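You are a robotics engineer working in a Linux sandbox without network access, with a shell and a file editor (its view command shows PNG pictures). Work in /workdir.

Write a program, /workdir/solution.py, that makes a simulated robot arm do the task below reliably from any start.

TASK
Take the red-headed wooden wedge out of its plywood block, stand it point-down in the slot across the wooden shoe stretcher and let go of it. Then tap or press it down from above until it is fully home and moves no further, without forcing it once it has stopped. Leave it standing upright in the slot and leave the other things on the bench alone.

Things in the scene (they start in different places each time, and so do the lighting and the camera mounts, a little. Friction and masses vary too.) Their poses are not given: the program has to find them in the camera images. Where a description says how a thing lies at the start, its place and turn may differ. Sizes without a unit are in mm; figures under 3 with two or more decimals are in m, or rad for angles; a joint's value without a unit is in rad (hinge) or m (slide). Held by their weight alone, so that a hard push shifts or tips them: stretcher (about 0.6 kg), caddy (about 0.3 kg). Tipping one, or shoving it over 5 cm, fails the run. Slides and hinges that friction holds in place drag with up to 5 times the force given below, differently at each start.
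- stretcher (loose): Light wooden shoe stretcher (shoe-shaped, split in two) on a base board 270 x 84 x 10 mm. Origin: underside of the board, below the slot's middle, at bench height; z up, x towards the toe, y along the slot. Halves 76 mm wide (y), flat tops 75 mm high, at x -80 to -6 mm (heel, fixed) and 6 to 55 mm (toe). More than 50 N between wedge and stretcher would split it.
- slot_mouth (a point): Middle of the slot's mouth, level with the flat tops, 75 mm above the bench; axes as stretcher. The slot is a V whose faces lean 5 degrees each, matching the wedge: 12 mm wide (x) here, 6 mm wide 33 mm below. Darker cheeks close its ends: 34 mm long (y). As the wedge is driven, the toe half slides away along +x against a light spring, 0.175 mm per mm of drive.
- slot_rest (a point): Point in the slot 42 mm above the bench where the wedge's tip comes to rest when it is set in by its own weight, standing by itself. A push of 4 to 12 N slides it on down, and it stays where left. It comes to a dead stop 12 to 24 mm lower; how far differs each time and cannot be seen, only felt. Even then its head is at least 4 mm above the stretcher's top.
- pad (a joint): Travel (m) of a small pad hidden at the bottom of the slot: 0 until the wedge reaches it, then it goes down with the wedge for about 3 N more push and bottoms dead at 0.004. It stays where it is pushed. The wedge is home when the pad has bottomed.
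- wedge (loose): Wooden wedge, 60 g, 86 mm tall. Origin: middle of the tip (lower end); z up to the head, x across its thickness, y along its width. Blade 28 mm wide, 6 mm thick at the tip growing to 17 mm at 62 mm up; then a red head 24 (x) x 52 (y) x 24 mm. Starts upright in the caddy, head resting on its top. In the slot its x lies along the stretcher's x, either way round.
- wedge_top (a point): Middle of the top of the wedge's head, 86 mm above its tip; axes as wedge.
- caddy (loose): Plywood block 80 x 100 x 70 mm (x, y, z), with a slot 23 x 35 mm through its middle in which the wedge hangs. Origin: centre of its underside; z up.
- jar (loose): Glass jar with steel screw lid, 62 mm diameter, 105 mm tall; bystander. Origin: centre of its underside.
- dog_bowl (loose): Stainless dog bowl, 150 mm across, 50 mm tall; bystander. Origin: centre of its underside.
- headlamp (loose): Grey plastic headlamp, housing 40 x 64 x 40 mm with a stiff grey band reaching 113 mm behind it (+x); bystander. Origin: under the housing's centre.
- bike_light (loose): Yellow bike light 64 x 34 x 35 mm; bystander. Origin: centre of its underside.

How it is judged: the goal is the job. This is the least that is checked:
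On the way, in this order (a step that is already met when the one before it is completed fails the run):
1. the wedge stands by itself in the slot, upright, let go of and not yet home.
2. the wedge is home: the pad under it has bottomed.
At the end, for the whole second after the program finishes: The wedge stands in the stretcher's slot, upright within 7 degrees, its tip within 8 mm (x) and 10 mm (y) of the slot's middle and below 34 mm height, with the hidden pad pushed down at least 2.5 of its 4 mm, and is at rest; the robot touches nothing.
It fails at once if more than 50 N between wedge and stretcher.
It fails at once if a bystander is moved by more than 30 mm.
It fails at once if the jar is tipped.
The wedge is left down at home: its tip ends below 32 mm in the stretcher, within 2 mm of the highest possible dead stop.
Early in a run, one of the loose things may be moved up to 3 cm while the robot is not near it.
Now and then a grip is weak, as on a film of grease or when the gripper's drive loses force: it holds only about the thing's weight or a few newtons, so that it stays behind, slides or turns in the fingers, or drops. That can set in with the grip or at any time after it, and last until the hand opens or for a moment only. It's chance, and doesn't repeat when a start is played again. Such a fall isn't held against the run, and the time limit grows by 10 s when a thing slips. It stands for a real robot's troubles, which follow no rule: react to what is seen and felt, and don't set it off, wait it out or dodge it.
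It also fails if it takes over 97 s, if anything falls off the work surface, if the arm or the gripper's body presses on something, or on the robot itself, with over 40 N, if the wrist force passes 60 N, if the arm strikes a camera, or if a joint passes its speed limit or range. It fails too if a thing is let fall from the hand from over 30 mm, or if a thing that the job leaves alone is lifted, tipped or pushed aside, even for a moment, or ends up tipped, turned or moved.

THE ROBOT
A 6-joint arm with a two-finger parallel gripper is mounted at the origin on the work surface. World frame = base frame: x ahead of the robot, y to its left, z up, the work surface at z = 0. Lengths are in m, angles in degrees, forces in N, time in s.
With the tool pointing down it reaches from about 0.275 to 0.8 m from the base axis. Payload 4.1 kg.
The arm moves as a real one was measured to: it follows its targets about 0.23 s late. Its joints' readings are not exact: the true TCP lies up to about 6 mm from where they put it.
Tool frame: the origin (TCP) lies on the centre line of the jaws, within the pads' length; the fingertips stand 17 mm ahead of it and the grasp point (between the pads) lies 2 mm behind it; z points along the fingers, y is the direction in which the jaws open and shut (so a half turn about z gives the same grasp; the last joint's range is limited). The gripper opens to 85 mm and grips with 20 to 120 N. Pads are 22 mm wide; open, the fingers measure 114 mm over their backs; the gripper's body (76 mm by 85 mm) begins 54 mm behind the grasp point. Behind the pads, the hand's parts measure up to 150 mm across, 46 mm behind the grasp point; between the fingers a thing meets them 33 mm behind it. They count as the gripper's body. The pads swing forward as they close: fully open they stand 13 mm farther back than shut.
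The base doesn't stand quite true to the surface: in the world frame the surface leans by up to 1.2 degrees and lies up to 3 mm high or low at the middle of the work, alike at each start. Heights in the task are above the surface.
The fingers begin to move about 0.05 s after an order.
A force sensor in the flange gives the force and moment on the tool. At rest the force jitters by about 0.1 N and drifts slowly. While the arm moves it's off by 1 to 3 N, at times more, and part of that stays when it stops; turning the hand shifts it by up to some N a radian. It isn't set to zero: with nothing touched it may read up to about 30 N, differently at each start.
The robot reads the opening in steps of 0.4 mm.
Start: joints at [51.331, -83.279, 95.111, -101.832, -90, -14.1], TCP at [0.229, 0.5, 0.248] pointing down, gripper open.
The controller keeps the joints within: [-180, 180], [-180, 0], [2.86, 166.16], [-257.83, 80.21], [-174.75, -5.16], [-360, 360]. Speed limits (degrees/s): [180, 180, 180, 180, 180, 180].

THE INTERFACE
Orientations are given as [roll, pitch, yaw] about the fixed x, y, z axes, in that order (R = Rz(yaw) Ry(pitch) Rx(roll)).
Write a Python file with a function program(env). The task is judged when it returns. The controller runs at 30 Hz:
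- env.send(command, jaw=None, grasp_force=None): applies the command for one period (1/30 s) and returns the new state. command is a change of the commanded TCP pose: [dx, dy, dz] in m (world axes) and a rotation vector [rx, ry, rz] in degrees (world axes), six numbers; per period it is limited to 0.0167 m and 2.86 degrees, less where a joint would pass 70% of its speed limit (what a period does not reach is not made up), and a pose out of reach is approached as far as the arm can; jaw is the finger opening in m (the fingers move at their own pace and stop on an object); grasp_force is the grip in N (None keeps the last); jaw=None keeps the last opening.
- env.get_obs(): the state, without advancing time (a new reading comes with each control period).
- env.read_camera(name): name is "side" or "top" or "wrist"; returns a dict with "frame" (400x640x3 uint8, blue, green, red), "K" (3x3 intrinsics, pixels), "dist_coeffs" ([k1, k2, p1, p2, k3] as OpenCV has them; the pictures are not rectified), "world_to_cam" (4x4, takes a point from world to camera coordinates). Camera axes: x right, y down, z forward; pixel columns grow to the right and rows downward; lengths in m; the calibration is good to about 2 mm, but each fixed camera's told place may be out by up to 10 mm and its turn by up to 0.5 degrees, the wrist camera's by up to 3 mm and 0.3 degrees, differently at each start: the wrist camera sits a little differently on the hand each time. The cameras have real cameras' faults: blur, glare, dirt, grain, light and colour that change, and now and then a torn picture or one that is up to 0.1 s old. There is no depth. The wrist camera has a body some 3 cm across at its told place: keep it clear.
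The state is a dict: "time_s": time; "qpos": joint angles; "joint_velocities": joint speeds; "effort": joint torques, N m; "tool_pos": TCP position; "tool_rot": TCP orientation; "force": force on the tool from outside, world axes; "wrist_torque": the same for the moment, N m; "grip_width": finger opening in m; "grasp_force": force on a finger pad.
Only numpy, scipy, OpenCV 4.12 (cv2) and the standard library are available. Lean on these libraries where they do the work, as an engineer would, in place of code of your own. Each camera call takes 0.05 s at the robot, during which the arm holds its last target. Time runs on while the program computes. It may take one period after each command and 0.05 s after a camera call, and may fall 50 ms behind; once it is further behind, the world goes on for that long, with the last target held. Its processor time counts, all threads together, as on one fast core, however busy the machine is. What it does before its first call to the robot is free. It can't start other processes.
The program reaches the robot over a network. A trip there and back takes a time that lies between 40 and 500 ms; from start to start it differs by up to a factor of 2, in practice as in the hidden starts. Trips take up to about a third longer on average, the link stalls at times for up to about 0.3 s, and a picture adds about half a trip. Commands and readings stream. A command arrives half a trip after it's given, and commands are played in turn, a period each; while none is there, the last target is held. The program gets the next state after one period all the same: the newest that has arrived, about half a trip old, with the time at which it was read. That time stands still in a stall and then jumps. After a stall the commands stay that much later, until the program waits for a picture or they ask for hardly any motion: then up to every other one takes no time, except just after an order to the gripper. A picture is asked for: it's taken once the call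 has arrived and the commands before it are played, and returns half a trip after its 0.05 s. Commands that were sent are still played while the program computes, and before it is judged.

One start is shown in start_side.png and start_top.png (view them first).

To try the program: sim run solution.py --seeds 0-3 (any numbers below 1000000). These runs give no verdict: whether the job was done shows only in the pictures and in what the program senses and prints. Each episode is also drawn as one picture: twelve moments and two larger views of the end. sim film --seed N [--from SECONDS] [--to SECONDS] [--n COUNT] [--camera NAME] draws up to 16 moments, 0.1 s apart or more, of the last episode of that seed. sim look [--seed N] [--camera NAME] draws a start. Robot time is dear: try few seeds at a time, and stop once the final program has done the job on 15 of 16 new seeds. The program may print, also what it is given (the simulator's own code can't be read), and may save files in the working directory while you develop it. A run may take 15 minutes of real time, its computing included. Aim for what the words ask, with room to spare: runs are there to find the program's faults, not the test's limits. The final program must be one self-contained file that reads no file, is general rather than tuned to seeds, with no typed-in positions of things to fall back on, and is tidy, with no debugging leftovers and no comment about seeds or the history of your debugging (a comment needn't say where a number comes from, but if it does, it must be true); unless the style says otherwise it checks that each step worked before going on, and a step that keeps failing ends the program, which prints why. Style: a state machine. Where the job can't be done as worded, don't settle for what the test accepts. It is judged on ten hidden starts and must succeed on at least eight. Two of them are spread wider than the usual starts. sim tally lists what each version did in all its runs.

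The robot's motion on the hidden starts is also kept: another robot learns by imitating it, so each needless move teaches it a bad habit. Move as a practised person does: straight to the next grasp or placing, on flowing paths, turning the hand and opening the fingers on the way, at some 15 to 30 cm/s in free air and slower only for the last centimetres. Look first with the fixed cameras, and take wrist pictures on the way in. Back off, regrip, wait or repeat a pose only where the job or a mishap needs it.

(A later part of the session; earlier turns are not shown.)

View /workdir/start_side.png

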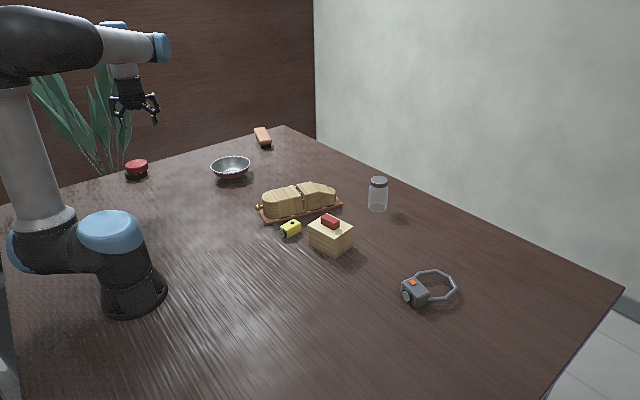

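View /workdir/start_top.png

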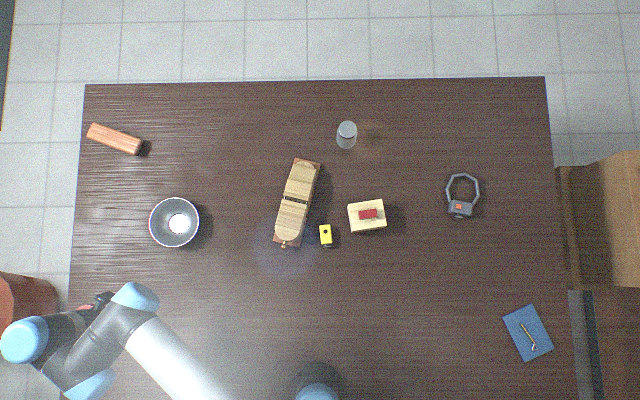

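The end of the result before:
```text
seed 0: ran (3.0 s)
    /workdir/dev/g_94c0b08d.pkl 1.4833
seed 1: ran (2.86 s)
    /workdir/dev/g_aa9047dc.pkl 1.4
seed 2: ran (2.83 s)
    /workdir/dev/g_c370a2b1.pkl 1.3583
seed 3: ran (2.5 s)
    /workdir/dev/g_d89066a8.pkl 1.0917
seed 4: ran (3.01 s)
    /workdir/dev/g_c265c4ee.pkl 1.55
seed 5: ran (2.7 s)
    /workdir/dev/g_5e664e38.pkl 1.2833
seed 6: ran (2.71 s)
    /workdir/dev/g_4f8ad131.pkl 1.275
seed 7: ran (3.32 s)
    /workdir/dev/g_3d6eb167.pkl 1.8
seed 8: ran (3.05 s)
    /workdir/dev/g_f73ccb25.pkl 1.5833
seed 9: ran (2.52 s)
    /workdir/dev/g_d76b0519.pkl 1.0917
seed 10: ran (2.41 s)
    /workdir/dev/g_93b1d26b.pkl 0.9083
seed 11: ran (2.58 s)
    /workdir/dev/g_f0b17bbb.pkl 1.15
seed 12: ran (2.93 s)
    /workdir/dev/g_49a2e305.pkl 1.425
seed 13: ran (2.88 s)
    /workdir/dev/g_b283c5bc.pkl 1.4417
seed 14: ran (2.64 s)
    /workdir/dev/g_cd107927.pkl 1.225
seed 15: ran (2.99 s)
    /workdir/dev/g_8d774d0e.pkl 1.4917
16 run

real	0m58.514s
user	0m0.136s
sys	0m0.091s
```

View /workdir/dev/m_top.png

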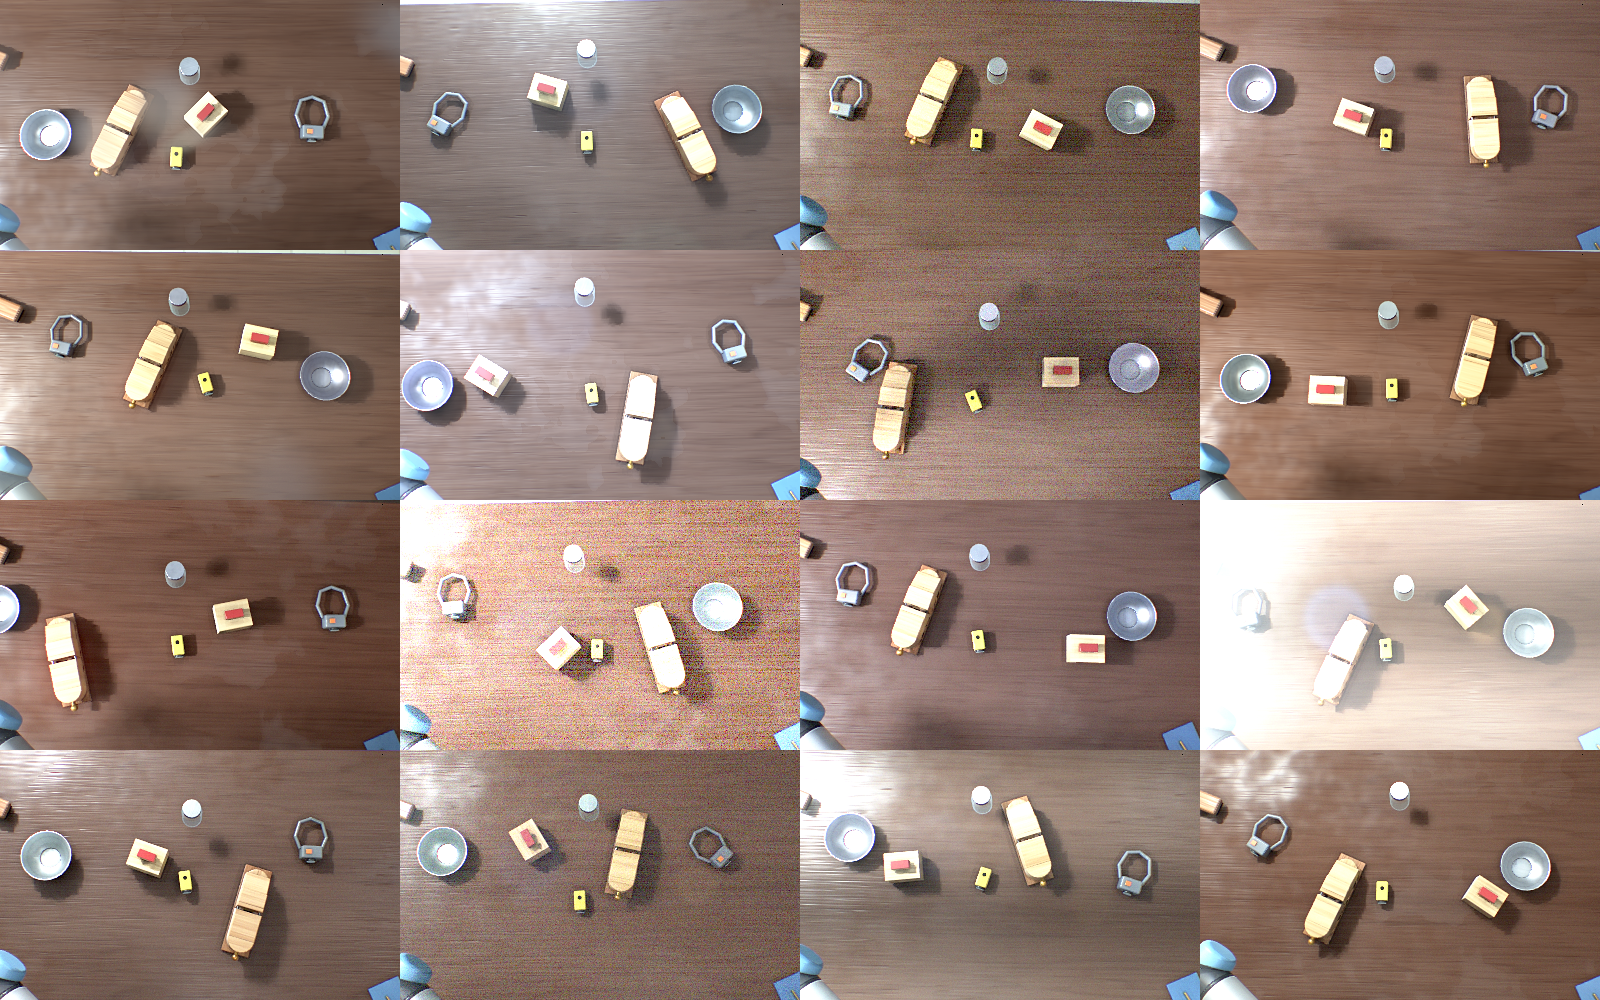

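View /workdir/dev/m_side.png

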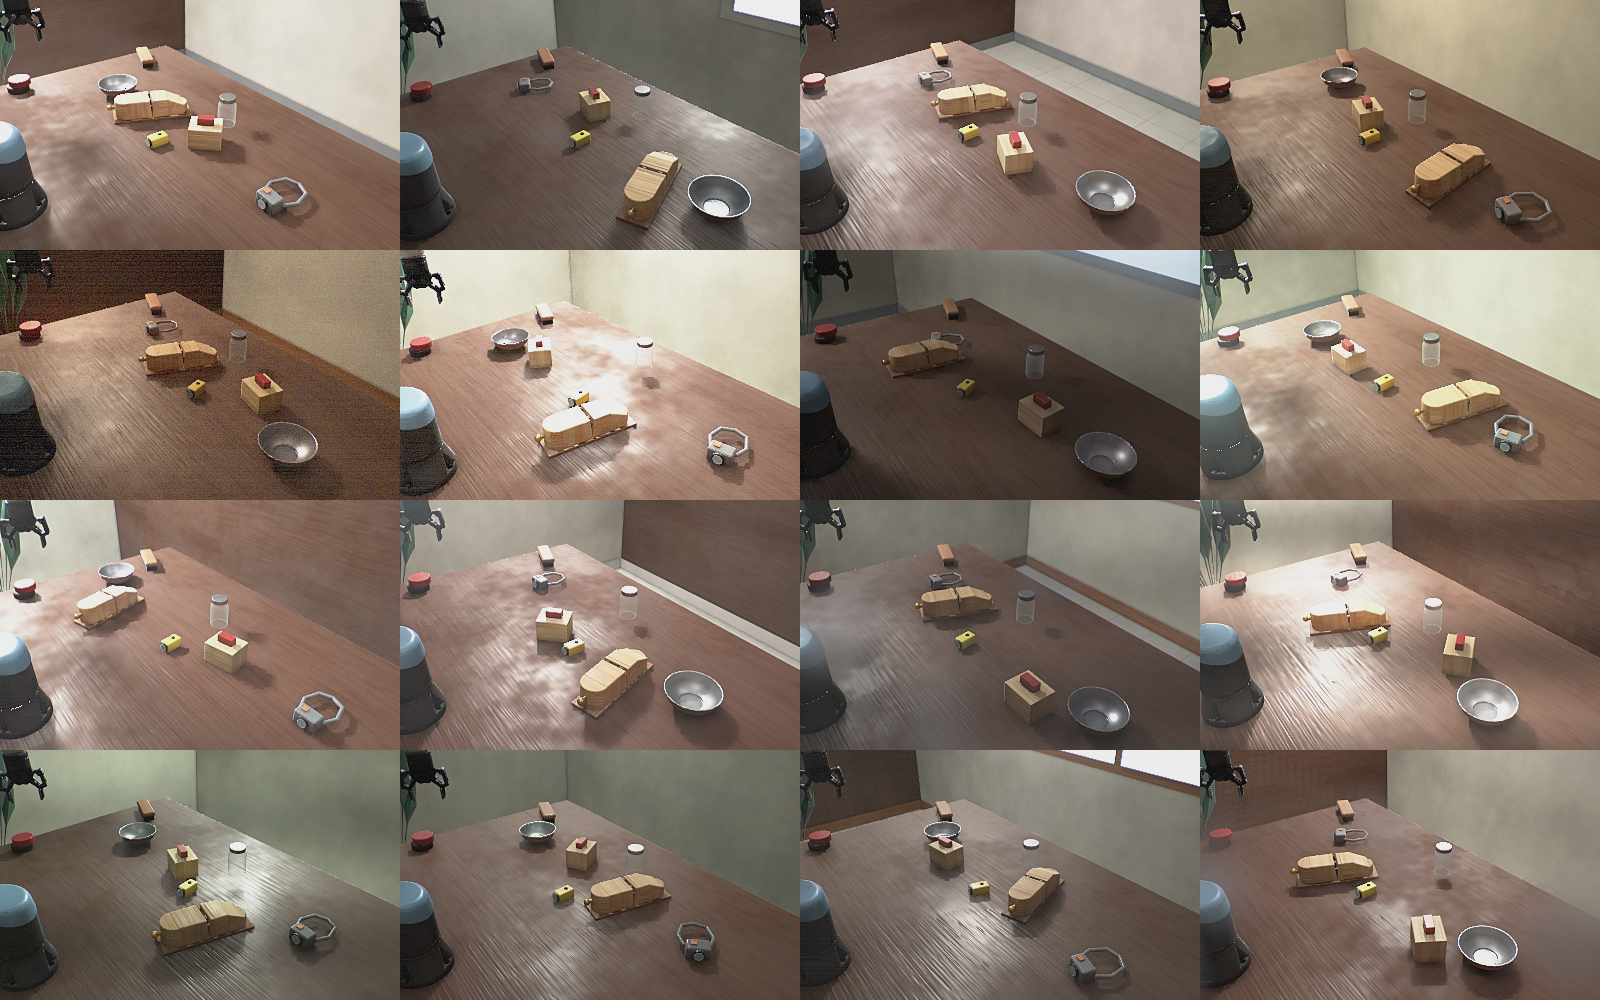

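```bash
cd /workdir; cat > dev/util.py <<'E'
import numpy as np,cv2,pickle
def load(n): return pickle.load(open(f'/workdir/dev/{n}.pkl','rb'))
def ortho(c,cx,cy,z,half=0.15,res=0.0005,yaw=0):
    n=int(2*half/res); u=(np.arange(n)-n/2)*res
    X,Y=np.meshgrid(u,-u); cs,sn=np.cos(yaw),np.sin(yaw)
    P=np.stack([cx+cs*X-sn*Y,cy+sn*X+cs*Y,X*0+z,X*0+1],-1)@c['world_to_cam'].T
    p=P[...,:3]@c['K'].T; p=(p[...,:2]/p[...,2:]).astype('f4')
    return cv2.remap(c['frame'],p[...,0],p[...,1],cv2.INTER_CUBIC)
def back(c,u,v,z):
    T=np.linalg.inv(c['world_to_cam']); d=T[:3,:3]@np.linalg.solve(c['K'],[u,v,1]); return T[:3,3]+d*(z-T[2,3])/d[2]
def grid(im,n):
    im=list(im)
    while len(im)%n: im.append(np.zeros_like(im[0]))
    return np.vstack([np.hstack(im[i:i+n]) for i in range(0,len(im),n)])
E
cd dev; python3 - <<'E'
from util import *
c=load('g3')['top']
w=back(c,273,196,.094); s=back(c,403,198,.075); print(w,s)
s2=load('g3')['side']
cv2.imwrite('m.png',grid([ortho(c,w[0],w[1],.094),ortho(c,s[0],s[1],.075),ortho(s2,w[0],w[1],.094),ortho(s2,s[0],s[1],.075)],2))
E
```

View /workdir/dev/m.png

```text
[0.52663491 0.11196463 0.094     ] [ 0.53214207 -0.26622465  0.075     ]
```

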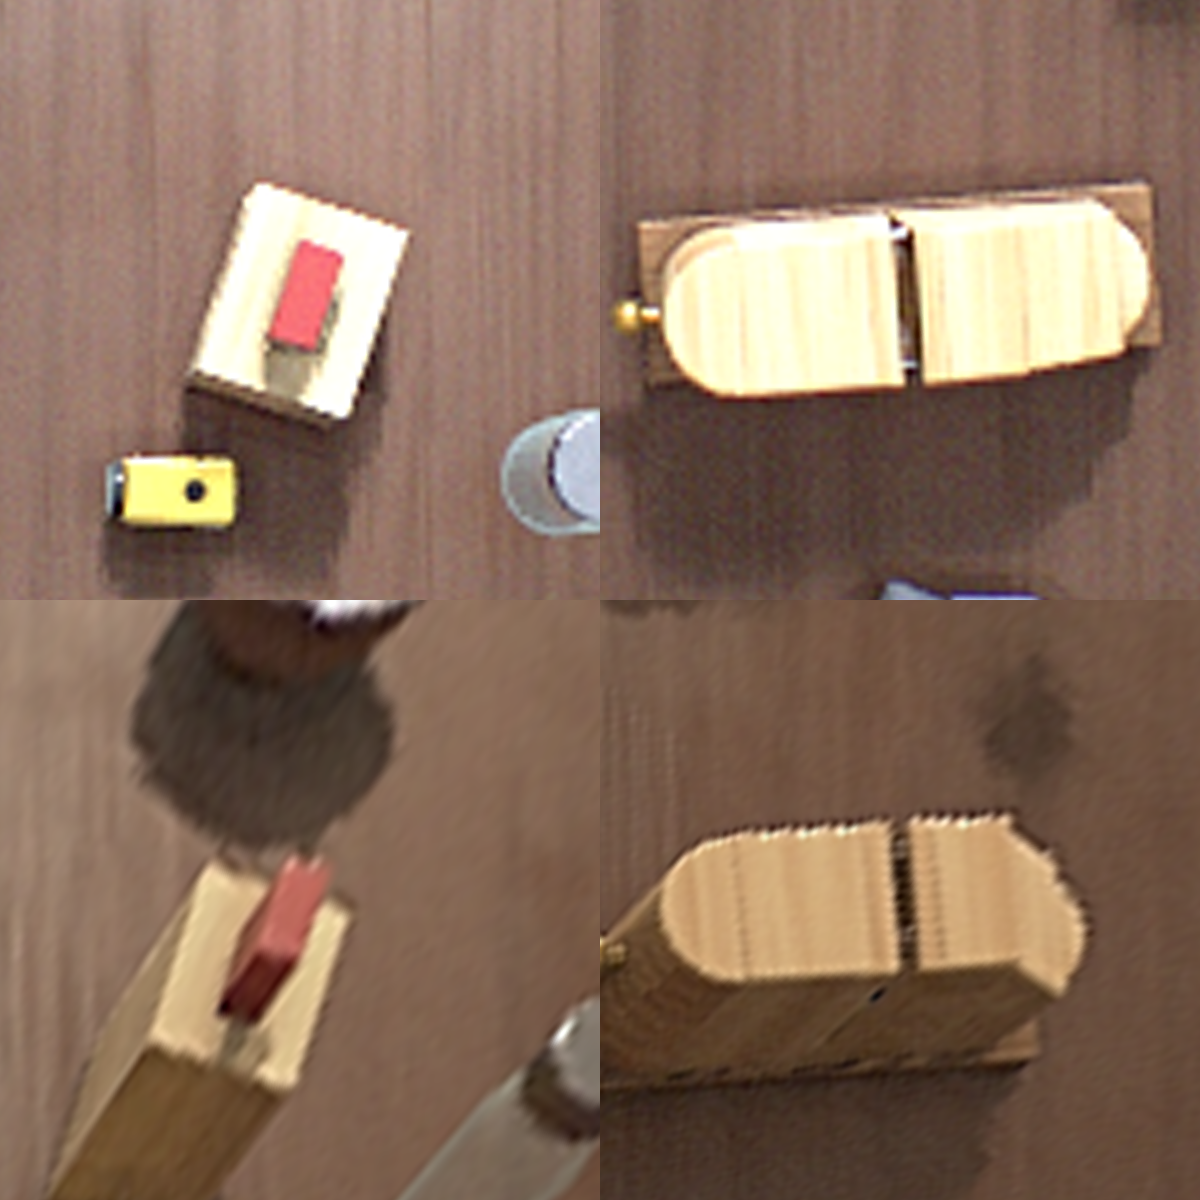

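```bash
cd /workdir; cat > dev/ex.py <<'E'
import numpy as np, pickle, os
from scipy.spatial.transform import Rotation as R
def program(env):
    o=env.get_obs(); st={'p':o['tool_pos'].copy(),'r':R.from_euler('xyz',o['tool_rot'],degrees=True)}
    log=[];pics=[]
    def step(p,r,**k):
        o=env.send(np.r_[p-st['p'],(r*st['r'].inv()).as_rotvec(degrees=True)],**k); st['p']=p; st['r']=r; log.append((p,o)); return o
    def go(p,yaw,T,**k):
        p0,r0=st['p'],st['r']; p=np.array(p); d=(R.from_euler('xyz',[180,0,yaw],degrees=True)*r0.inv()).as_rotvec()
        n=int(T*30)
        for i in range(1,n+1):
            s=i/n; s=s*s*(3-2*s); step(p0+(p-p0)*s,R.from_rotvec(d*s)*r0,**k)
    def wait(T,**k):
        for i in range(int(T*30)): step(st['p'],st['r'],**k)
    def pic(t,n='wrist'):
        c=env.read_camera(n); c['obs']=env.get_obs(); c['cmd']=st['p']; c['tag']=t; pics.append(c); print(t,c['obs']['time_s'],c['obs']['tool_pos']-st['p'],c['obs']['grip_width'],c['obs']['force'])
    W=np.array([.529,.114]);S=np.array([.533,-.266])
    go([*S,.2],94,3.5);wait(.5);pic('s200')
    go([*S,.11],94,1);wait(.5);pic('s110')
    go([*S,.2],94,.7)
    go([*W,.2],71,2,jaw=.05);pic('w200m');wait(.3);pic('w200')
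    go([*W,.14],71,.7);wait(.5);pic('w140')
    go([*W,.092],71,1);wait(.5);pic('w92')
    wait(1,jaw=0,grasp_force=40);pic('grip')
    go([*W,.2],71,1);wait(.5);pic('lift')
    go([*S,.2],94,2);wait(.5);pic('h200')
    go([*S,.17],94,.6);wait(.5);pic('h170');pic('side','side');pic('top','top')
    pickle.dump((log,pics),open('/workdir/dev/ex.pkl','wb'))
E
sim run dev/ex.py --seeds 3; cd dev; python3 - <<'E'
from util import *
log,p=load('ex')
cv2.imwrite('m.png',grid([c['frame'] for c in p],3))
E
```

View /workdir/dev/m.png

```text
seed 3: ran (23.57 s)
  peaks (forces smoothed over 0.04 s; joint_speed as a share of its limit): {'wrist_N': 3.62, 'joint_speed': 0.34}
  printed:
    s200 4.3167 [-1.86403776e-05  6.65158385e-05 -2.24711361e-05] 0.08532000000000001 [1.70118399 0.74265444 0.31341209]
    s110 6.2 [-5.67610545e-07 -7.60621576e-06  8.40010752e-05] 0.08532000000000001 [1.93867102 0.72055407 0.54096923]
    w200m 9.375 [ 1.73580882e-04 -4.39555516e-03  5.59391715e-06] 0.050165 [ 2.01610616  0.23455068 -0.03286937]
    w200 10.0667 [ 7.56879081e-06 -2.14211020e-05 -5.26054453e-06] 0.050165 [ 2.79073339 -0.0744091   0.24354134]
    w140 11.6583 [ 1.04974312e-05 -5.72313570e-06  9.09562039e-05] 0.050165 [2.38336407 0.18925727 0.18197572]
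    w92 13.5917 [-7.13860942e-06  4.32196421e-06  2.69284689e-05] 0.050165 [ 2.70379732  0.10431925 -0.00683046]
    grip 14.9333 [ 1.10971102e-04 -2.21356432e-05  1.32665995e-04] 0.023305 [2.67553842 0.34326565 1.52665813]
    lift 16.8833 [ 3.19079760e-06  1.63837021e-05 -1.51171646e-04] 0.023305 [ 2.1498511   0.00519514 -1.17774771]
    h200 19.8583 [-2.46062511e-06  6.11465707e-05 -3.94305093e-05] 0.023305 [ 2.165018    0.68406329 -0.46877033]
    h170 21.3 [-2.05670554e-05 -4.12438708e-06  5.00585968e-05] 0.023305 [1.74169498 0.34000818 0.08141202]
    side 21.7 [ 6.94850075e-07  2.24287934e-05 -3.01889308e-05] 0.023305 [1.96201198 0.40027156 0.05557449]
    top 22.1417 [-6.42586563e-06  6.25623915e-06 -5.42525940e-05] 0.023305 [ 1.85995934  0.28717332 -0.04906907]
seed 3 drawn, picture: /workdir/pics/film_19_3.png
1 run
```

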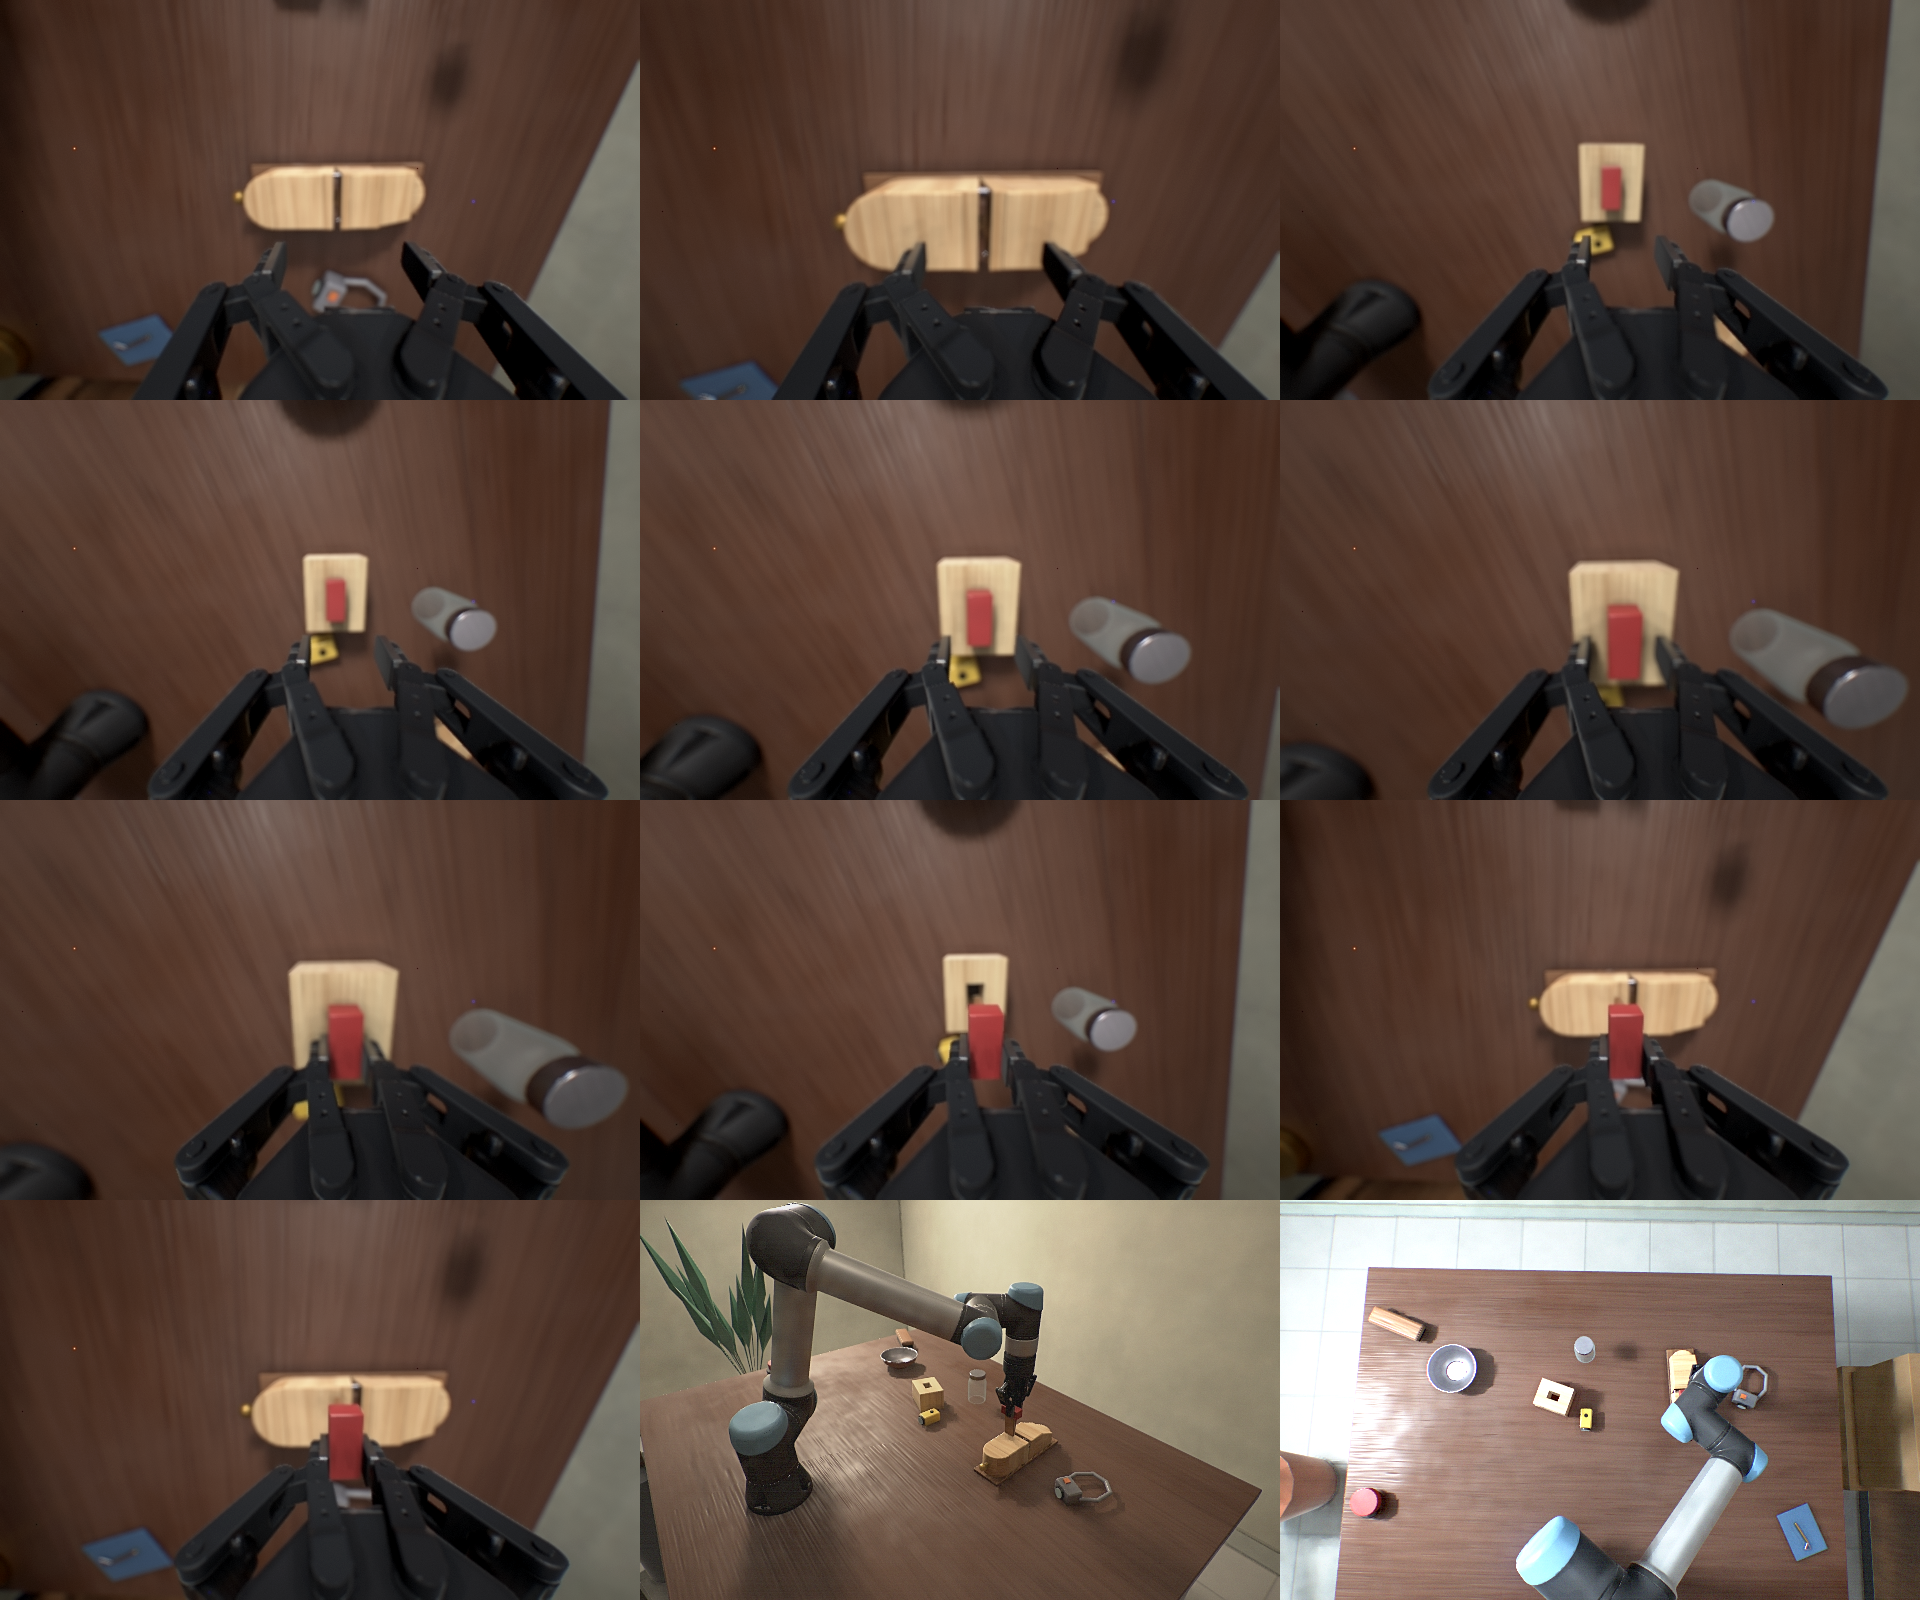

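```bash
cd /workdir/dev; python3 - <<'E'
from util import *
from scipy.spatial.transform import Rotation as R
log,p=load('ex')
z=lambda c,x,y:cv2.resize(c['frame'][y-80:y+80,x-100:x+100],None,fx=4,fy=4,interpolation=cv2.INTER_CUBIC)
cv2.imwrite('m.png',grid([z(p[1],345,220),z(p[4],340,210),z(p[7],345,220),z(p[9],345,220)],2))
for c in p[:10]:
    o=c['obs'];T=np.eye(4);T[:3,:3]=R.from_euler('xyz',o['tool_rot'],degrees=True).as_matrix();T[:3,3]=o['tool_pos']
    print(c['tag'],(np.linalg.inv(c['world_to_cam']@T))[:3,3].round(4))
print(np.linalg.inv(c['world_to_cam']@T).round(4))
cv2.imwrite('m2.png',ortho(p[1],.533,-.266,.075,half=.15,res=.00025,yaw=np.radians(4))[300:900])
E
```

View /workdir/dev/m.png

View /workdir/dev/m2.png

```text
s200 [ 0.0811 -0.0151 -0.1249]
s110 [ 0.0809 -0.015  -0.1252]
w200m [ 0.0688 -0.0116 -0.1249]
w200 [ 0.0809 -0.015  -0.1249]
w140 [ 0.0809 -0.015  -0.1251]
w92 [ 0.0809 -0.015  -0.1251]
grip [ 0.0809 -0.015  -0.1249]
lift [ 0.0809 -0.015  -0.1246]
h200 [ 0.0812 -0.015  -0.1249]
h170 [ 0.0809 -0.015  -0.125 ]
[[-2.000e-04 -9.493e-01 -3.145e-01  8.090e-02]
 [ 1.000e+00 -3.000e-04  0.000e+00 -1.500e-02]
 [-1.000e-04 -3.145e-01  9.493e-01 -1.250e-01]
 [ 0.000e+00  0.000e+00  0.000e+00  1.000e+00]]
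```

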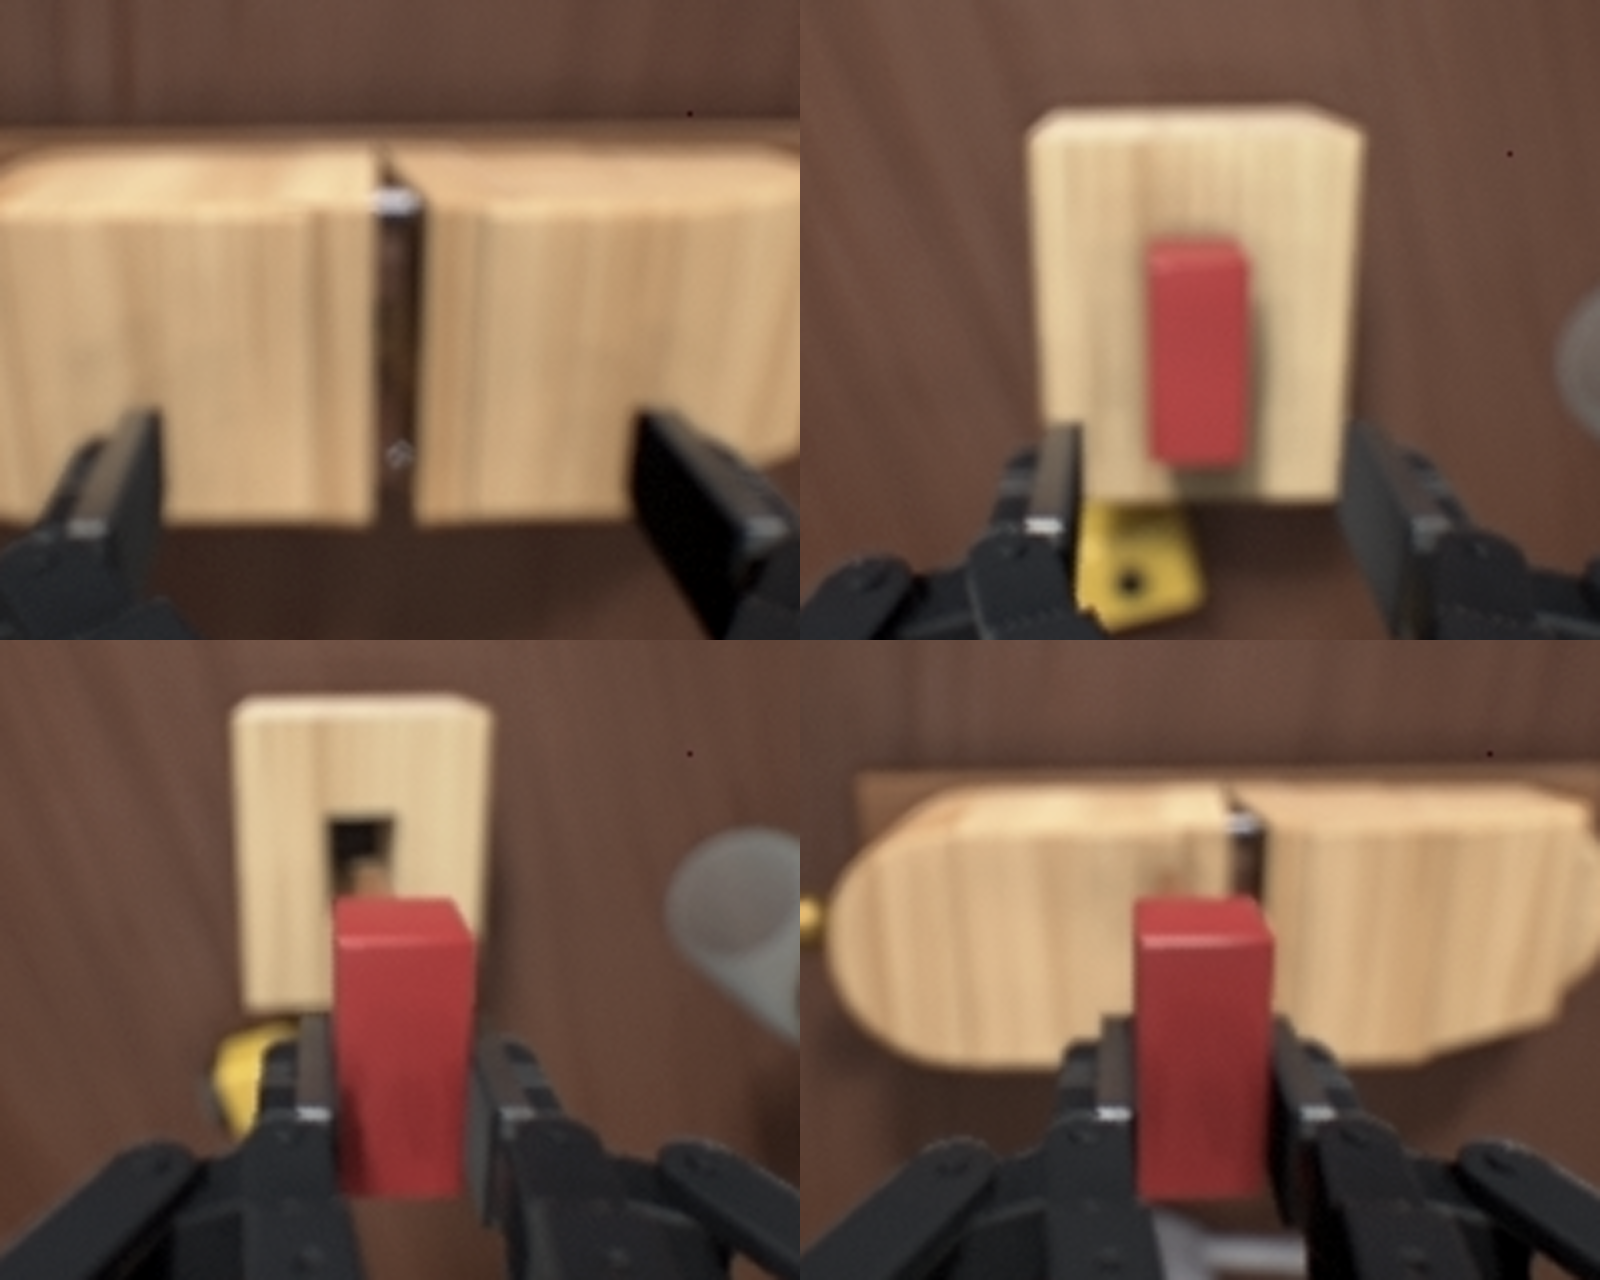

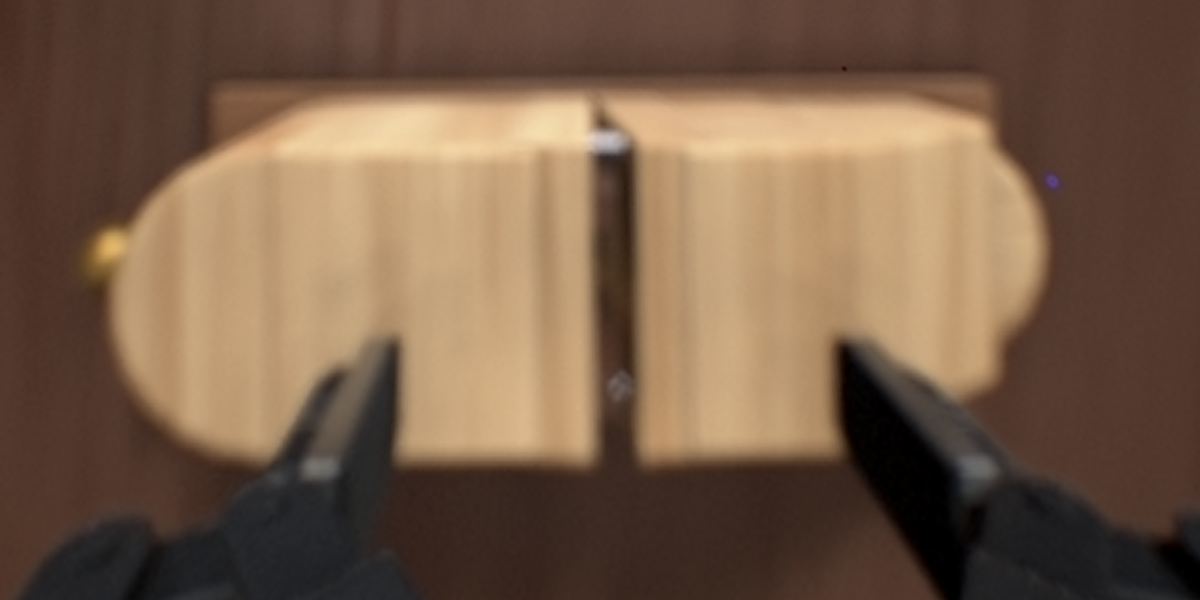

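```bash
cd /workdir/dev; cat > vis.py <<'E'
import cv2
import numpy as np
from scipy.optimize import least_squares
from scipy.spatial.transform import Rotation

cv2.setNumThreads(1)
MM = 1e-3
UP = np.array([0.0, 0.0, 1.0])


def pose(position=(0, 0, 0), rotvec=(0, 0, 0)):
    T = np.eye(4)
    T[:3, :3] = Rotation.from_rotvec(np.array(rotvec, float)).as_matrix()
    T[:3, 3] = position
    return T

def upright(x, y, z, yaw):
    return pose((x, y, z), (0, 0, yaw))

def yaw_of(T):
    return np.arctan2(T[1, 0], T[0, 0])

def apply(T, points):
    return np.asarray(points) @ T[:3, :3].T + T[:3, 3]

def corners(x, y, z):
    return np.array([(a, b, c) for a in x for b in y for c in z]) * MM

class View:
    def __init__(self, shot):
        self.K, self.dist = np.array(shot["K"], float), np.array(shot["dist_coeffs"], float)
        self.to_cam = np.array(shot["world_to_cam"], float)
        self.eye = np.linalg.inv(self.to_cam)[:3, 3]
        frame = shot["frame"]
        if self.dist.any():
            frame = cv2.undistort(frame, self.K, self.dist)
        b, g, r = cv2.split(cv2.GaussianBlur(frame.astype(np.float32), (0, 0), 0.8))
        self.layers = {"light": 0.35 * r + 0.55 * g + 0.1 * b, "red": r - 1.25 * g + 0.25 * b}
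        self.clear = np.ones(frame.shape[:2], np.uint8)

    def project(self, points):
        p = apply(self.to_cam, points) @ self.K.T
        return p[..., :2] / np.maximum(p[..., 2:], 1e-3)

    def hide(self, points):
        hull = cv2.convexHull(self.project(points).round().astype(np.int32))
        cv2.fillConvexPoly(self.clear, hull, 0)

    def sample(self, image, pixels):
        return cv2.remap(image, pixels.astype(np.float32), None, cv2.INTER_LINEAR)

    def plan(self, layer, origin, shape, step, height):
        grid = np.array([[0, step, origin[0]], [step, 0, origin[1]], [0, 0, height], [0, 0, 1]])
        H = self.K @ self.to_cam[:3] @ grid
        flags = cv2.INTER_LINEAR | cv2.WARP_INVERSE_MAP
        return cv2.warpPerspective(self.layers[layer], H, shape[::-1], flags=flags, borderMode=cv2.BORDER_REPLICATE)

def edge(a, b, n1, n2, spacing=4):
    a, b = np.array(a, float), np.array(b, float)
    n = max(2, int(np.linalg.norm(b - a) / spacing))
    t = (b - a) / np.linalg.norm(b - a)
    return [np.array([(a + (b - a) * s) * MM, t, n1, n2]) for s in (np.arange(n) + 0.5) / n]

def box_edges(x, y, z, spacing=4, trim=2):
    span, rows, e = np.array([x, y, z], float), [], np.eye(3)
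    for i, j, k in ((0, 1, 2), (1, 2, 0), (2, 0, 1)):
        for sj in (0, 1):
            for sk in (0, 1):
                base = e[j] * span[j, sj] + e[k] * span[k, sk]
                rows += edge(base + e[i] * (span[i, 0] + trim), base + e[i] * (span[i, 1] - trim),
                             e[j] * (2 * sj - 1), e[k] * (2 * sk - 1), spacing)
    return np.array(rows)

def stretcher_edges(hc=-80, hr=38):
    rows = []
    for s in (-1, 1):
        for x0, x1 in ((-80, -9), (9, 55)):
            rows += edge((x0, 38 * s, 75), (x1, 38 * s, 75), UP, (0, s, 0), 5)
            rows += edge((x0, 38 * s, 10), (x1, 38 * s, 10), -UP, (0, s, 0), 5)
        rows += edge((6 * s, -36, 75), (6 * s, 36, 75), UP, -UP, 2.5)
        for r in rows[-28:]: r[3]=(-s*0.05,0,-1)
    for a in np.radians(np.arange(95, 266, 7.0)):
        n = np.array([np.cos(a), np.sin(a), 0])
        rows.append(np.array([(np.array([hc, 0, 75]) + n*[hr,38,0]) * MM, np.cross(UP, n), UP, n]))
    return np.array(rows)
E
python3 - <<'E'
from util import *
from vis import *
log,p=load('ex')
import sys
# triangulate-like overlays: ortho of the three views
ims=[]
for i in (0,1,9):
    ims.append(ortho(p[i],.537,-.266,.075,half=.15,res=.00025,yaw=np.radians(4))[350:850])
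for im in ims:
    for x in range(0,1200,40): cv2.line(im,(x,0),(x,500),(255,255,255) if x%200 else (0,255,0),1)
    for y in range(10,500,40): cv2.line(im,(0,y),(1200,y),(255,255,255) if (y-250)%200 else (0,255,0),1)
cv2.imwrite('m.png',np.vstack(ims))
t=np.array([o['time_s'] for _,o in log]);c=np.array([q for q,_ in log]);a=np.array([o['tool_pos'] for _,o in log]);f=np.array([o['force'] for _,o in log])
for i in range(140,168): print(i,t[i].round(3),(c[i,2]*1e3).round(2),(a[i,2]*1e3).round(2),f[i].round(2))
E
```

View /workdir/dev/m.png

```text
140 4.992 129.44 186.49 [1.24 0.38 0.33]
141 5.025 125.79 183.47 [2.76 0.25 0.05]
142 5.075 122.41 178.77 [ 3.15 -0.29  0.71]
143 5.108 119.36 175.41 [ 2.1  -0.48  0.54]
144 5.15 116.67 170.97 [1.98 0.36 0.61]
145 5.183 114.37 167.2 [1.65 0.02 0.51]
146 5.217 112.52 163.19 [ 1.76 -0.4   0.35]
147 5.25 111.15 159.2 [ 2.06 -0.52  0.81]
148 5.283 110.29 155.12 [ 2.15  0.15 -0.35]
149 5.292 110.0 154.09 [ 2.41  0.29 -0.13]
150 5.3 110.0 153.06 [ 2.27  0.38 -0.01]
151 5.333 110.0 148.93 [2.17 0.65 0.42]
152 5.367 110.0 144.9 [2.65 0.47 0.66]
153 5.45 110.0 135.76 [2.47 0.22 0.84]
154 5.467 110.0 134.07 [ 1.63  0.8  -0.03]
155 5.5 110.0 130.81 [ 1.68  0.15 -0.26]
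156 5.533 110.0 127.76 [1.86 0.8  0.09]
157 5.575 110.0 124.13 [2.28 0.43 0.35]
158 5.608 110.0 121.51 [2.24 0.17 0.11]
159 5.633 110.0 119.72 [2.01 0.22 0.07]
160 5.667 110.0 117.67 [1.7  0.49 0.54]
161 5.7 110.0 115.97 [1.7  1.06 0.55]
162 5.733 110.0 114.66 [1.84 0.39 1.02]
163 5.767 110.0 113.57 [1.83 0.44 0.56]
164 5.817 110.0 112.35 [2.43 0.33 0.32]
165 6.233 110.59 110.06 [1.75 0.68 0.44]
166 6.258 112.29 110.08 [2.04 0.83 0.46]
167 6.267 114.99 110.06 [1.9  0.84 0.4 ]
```

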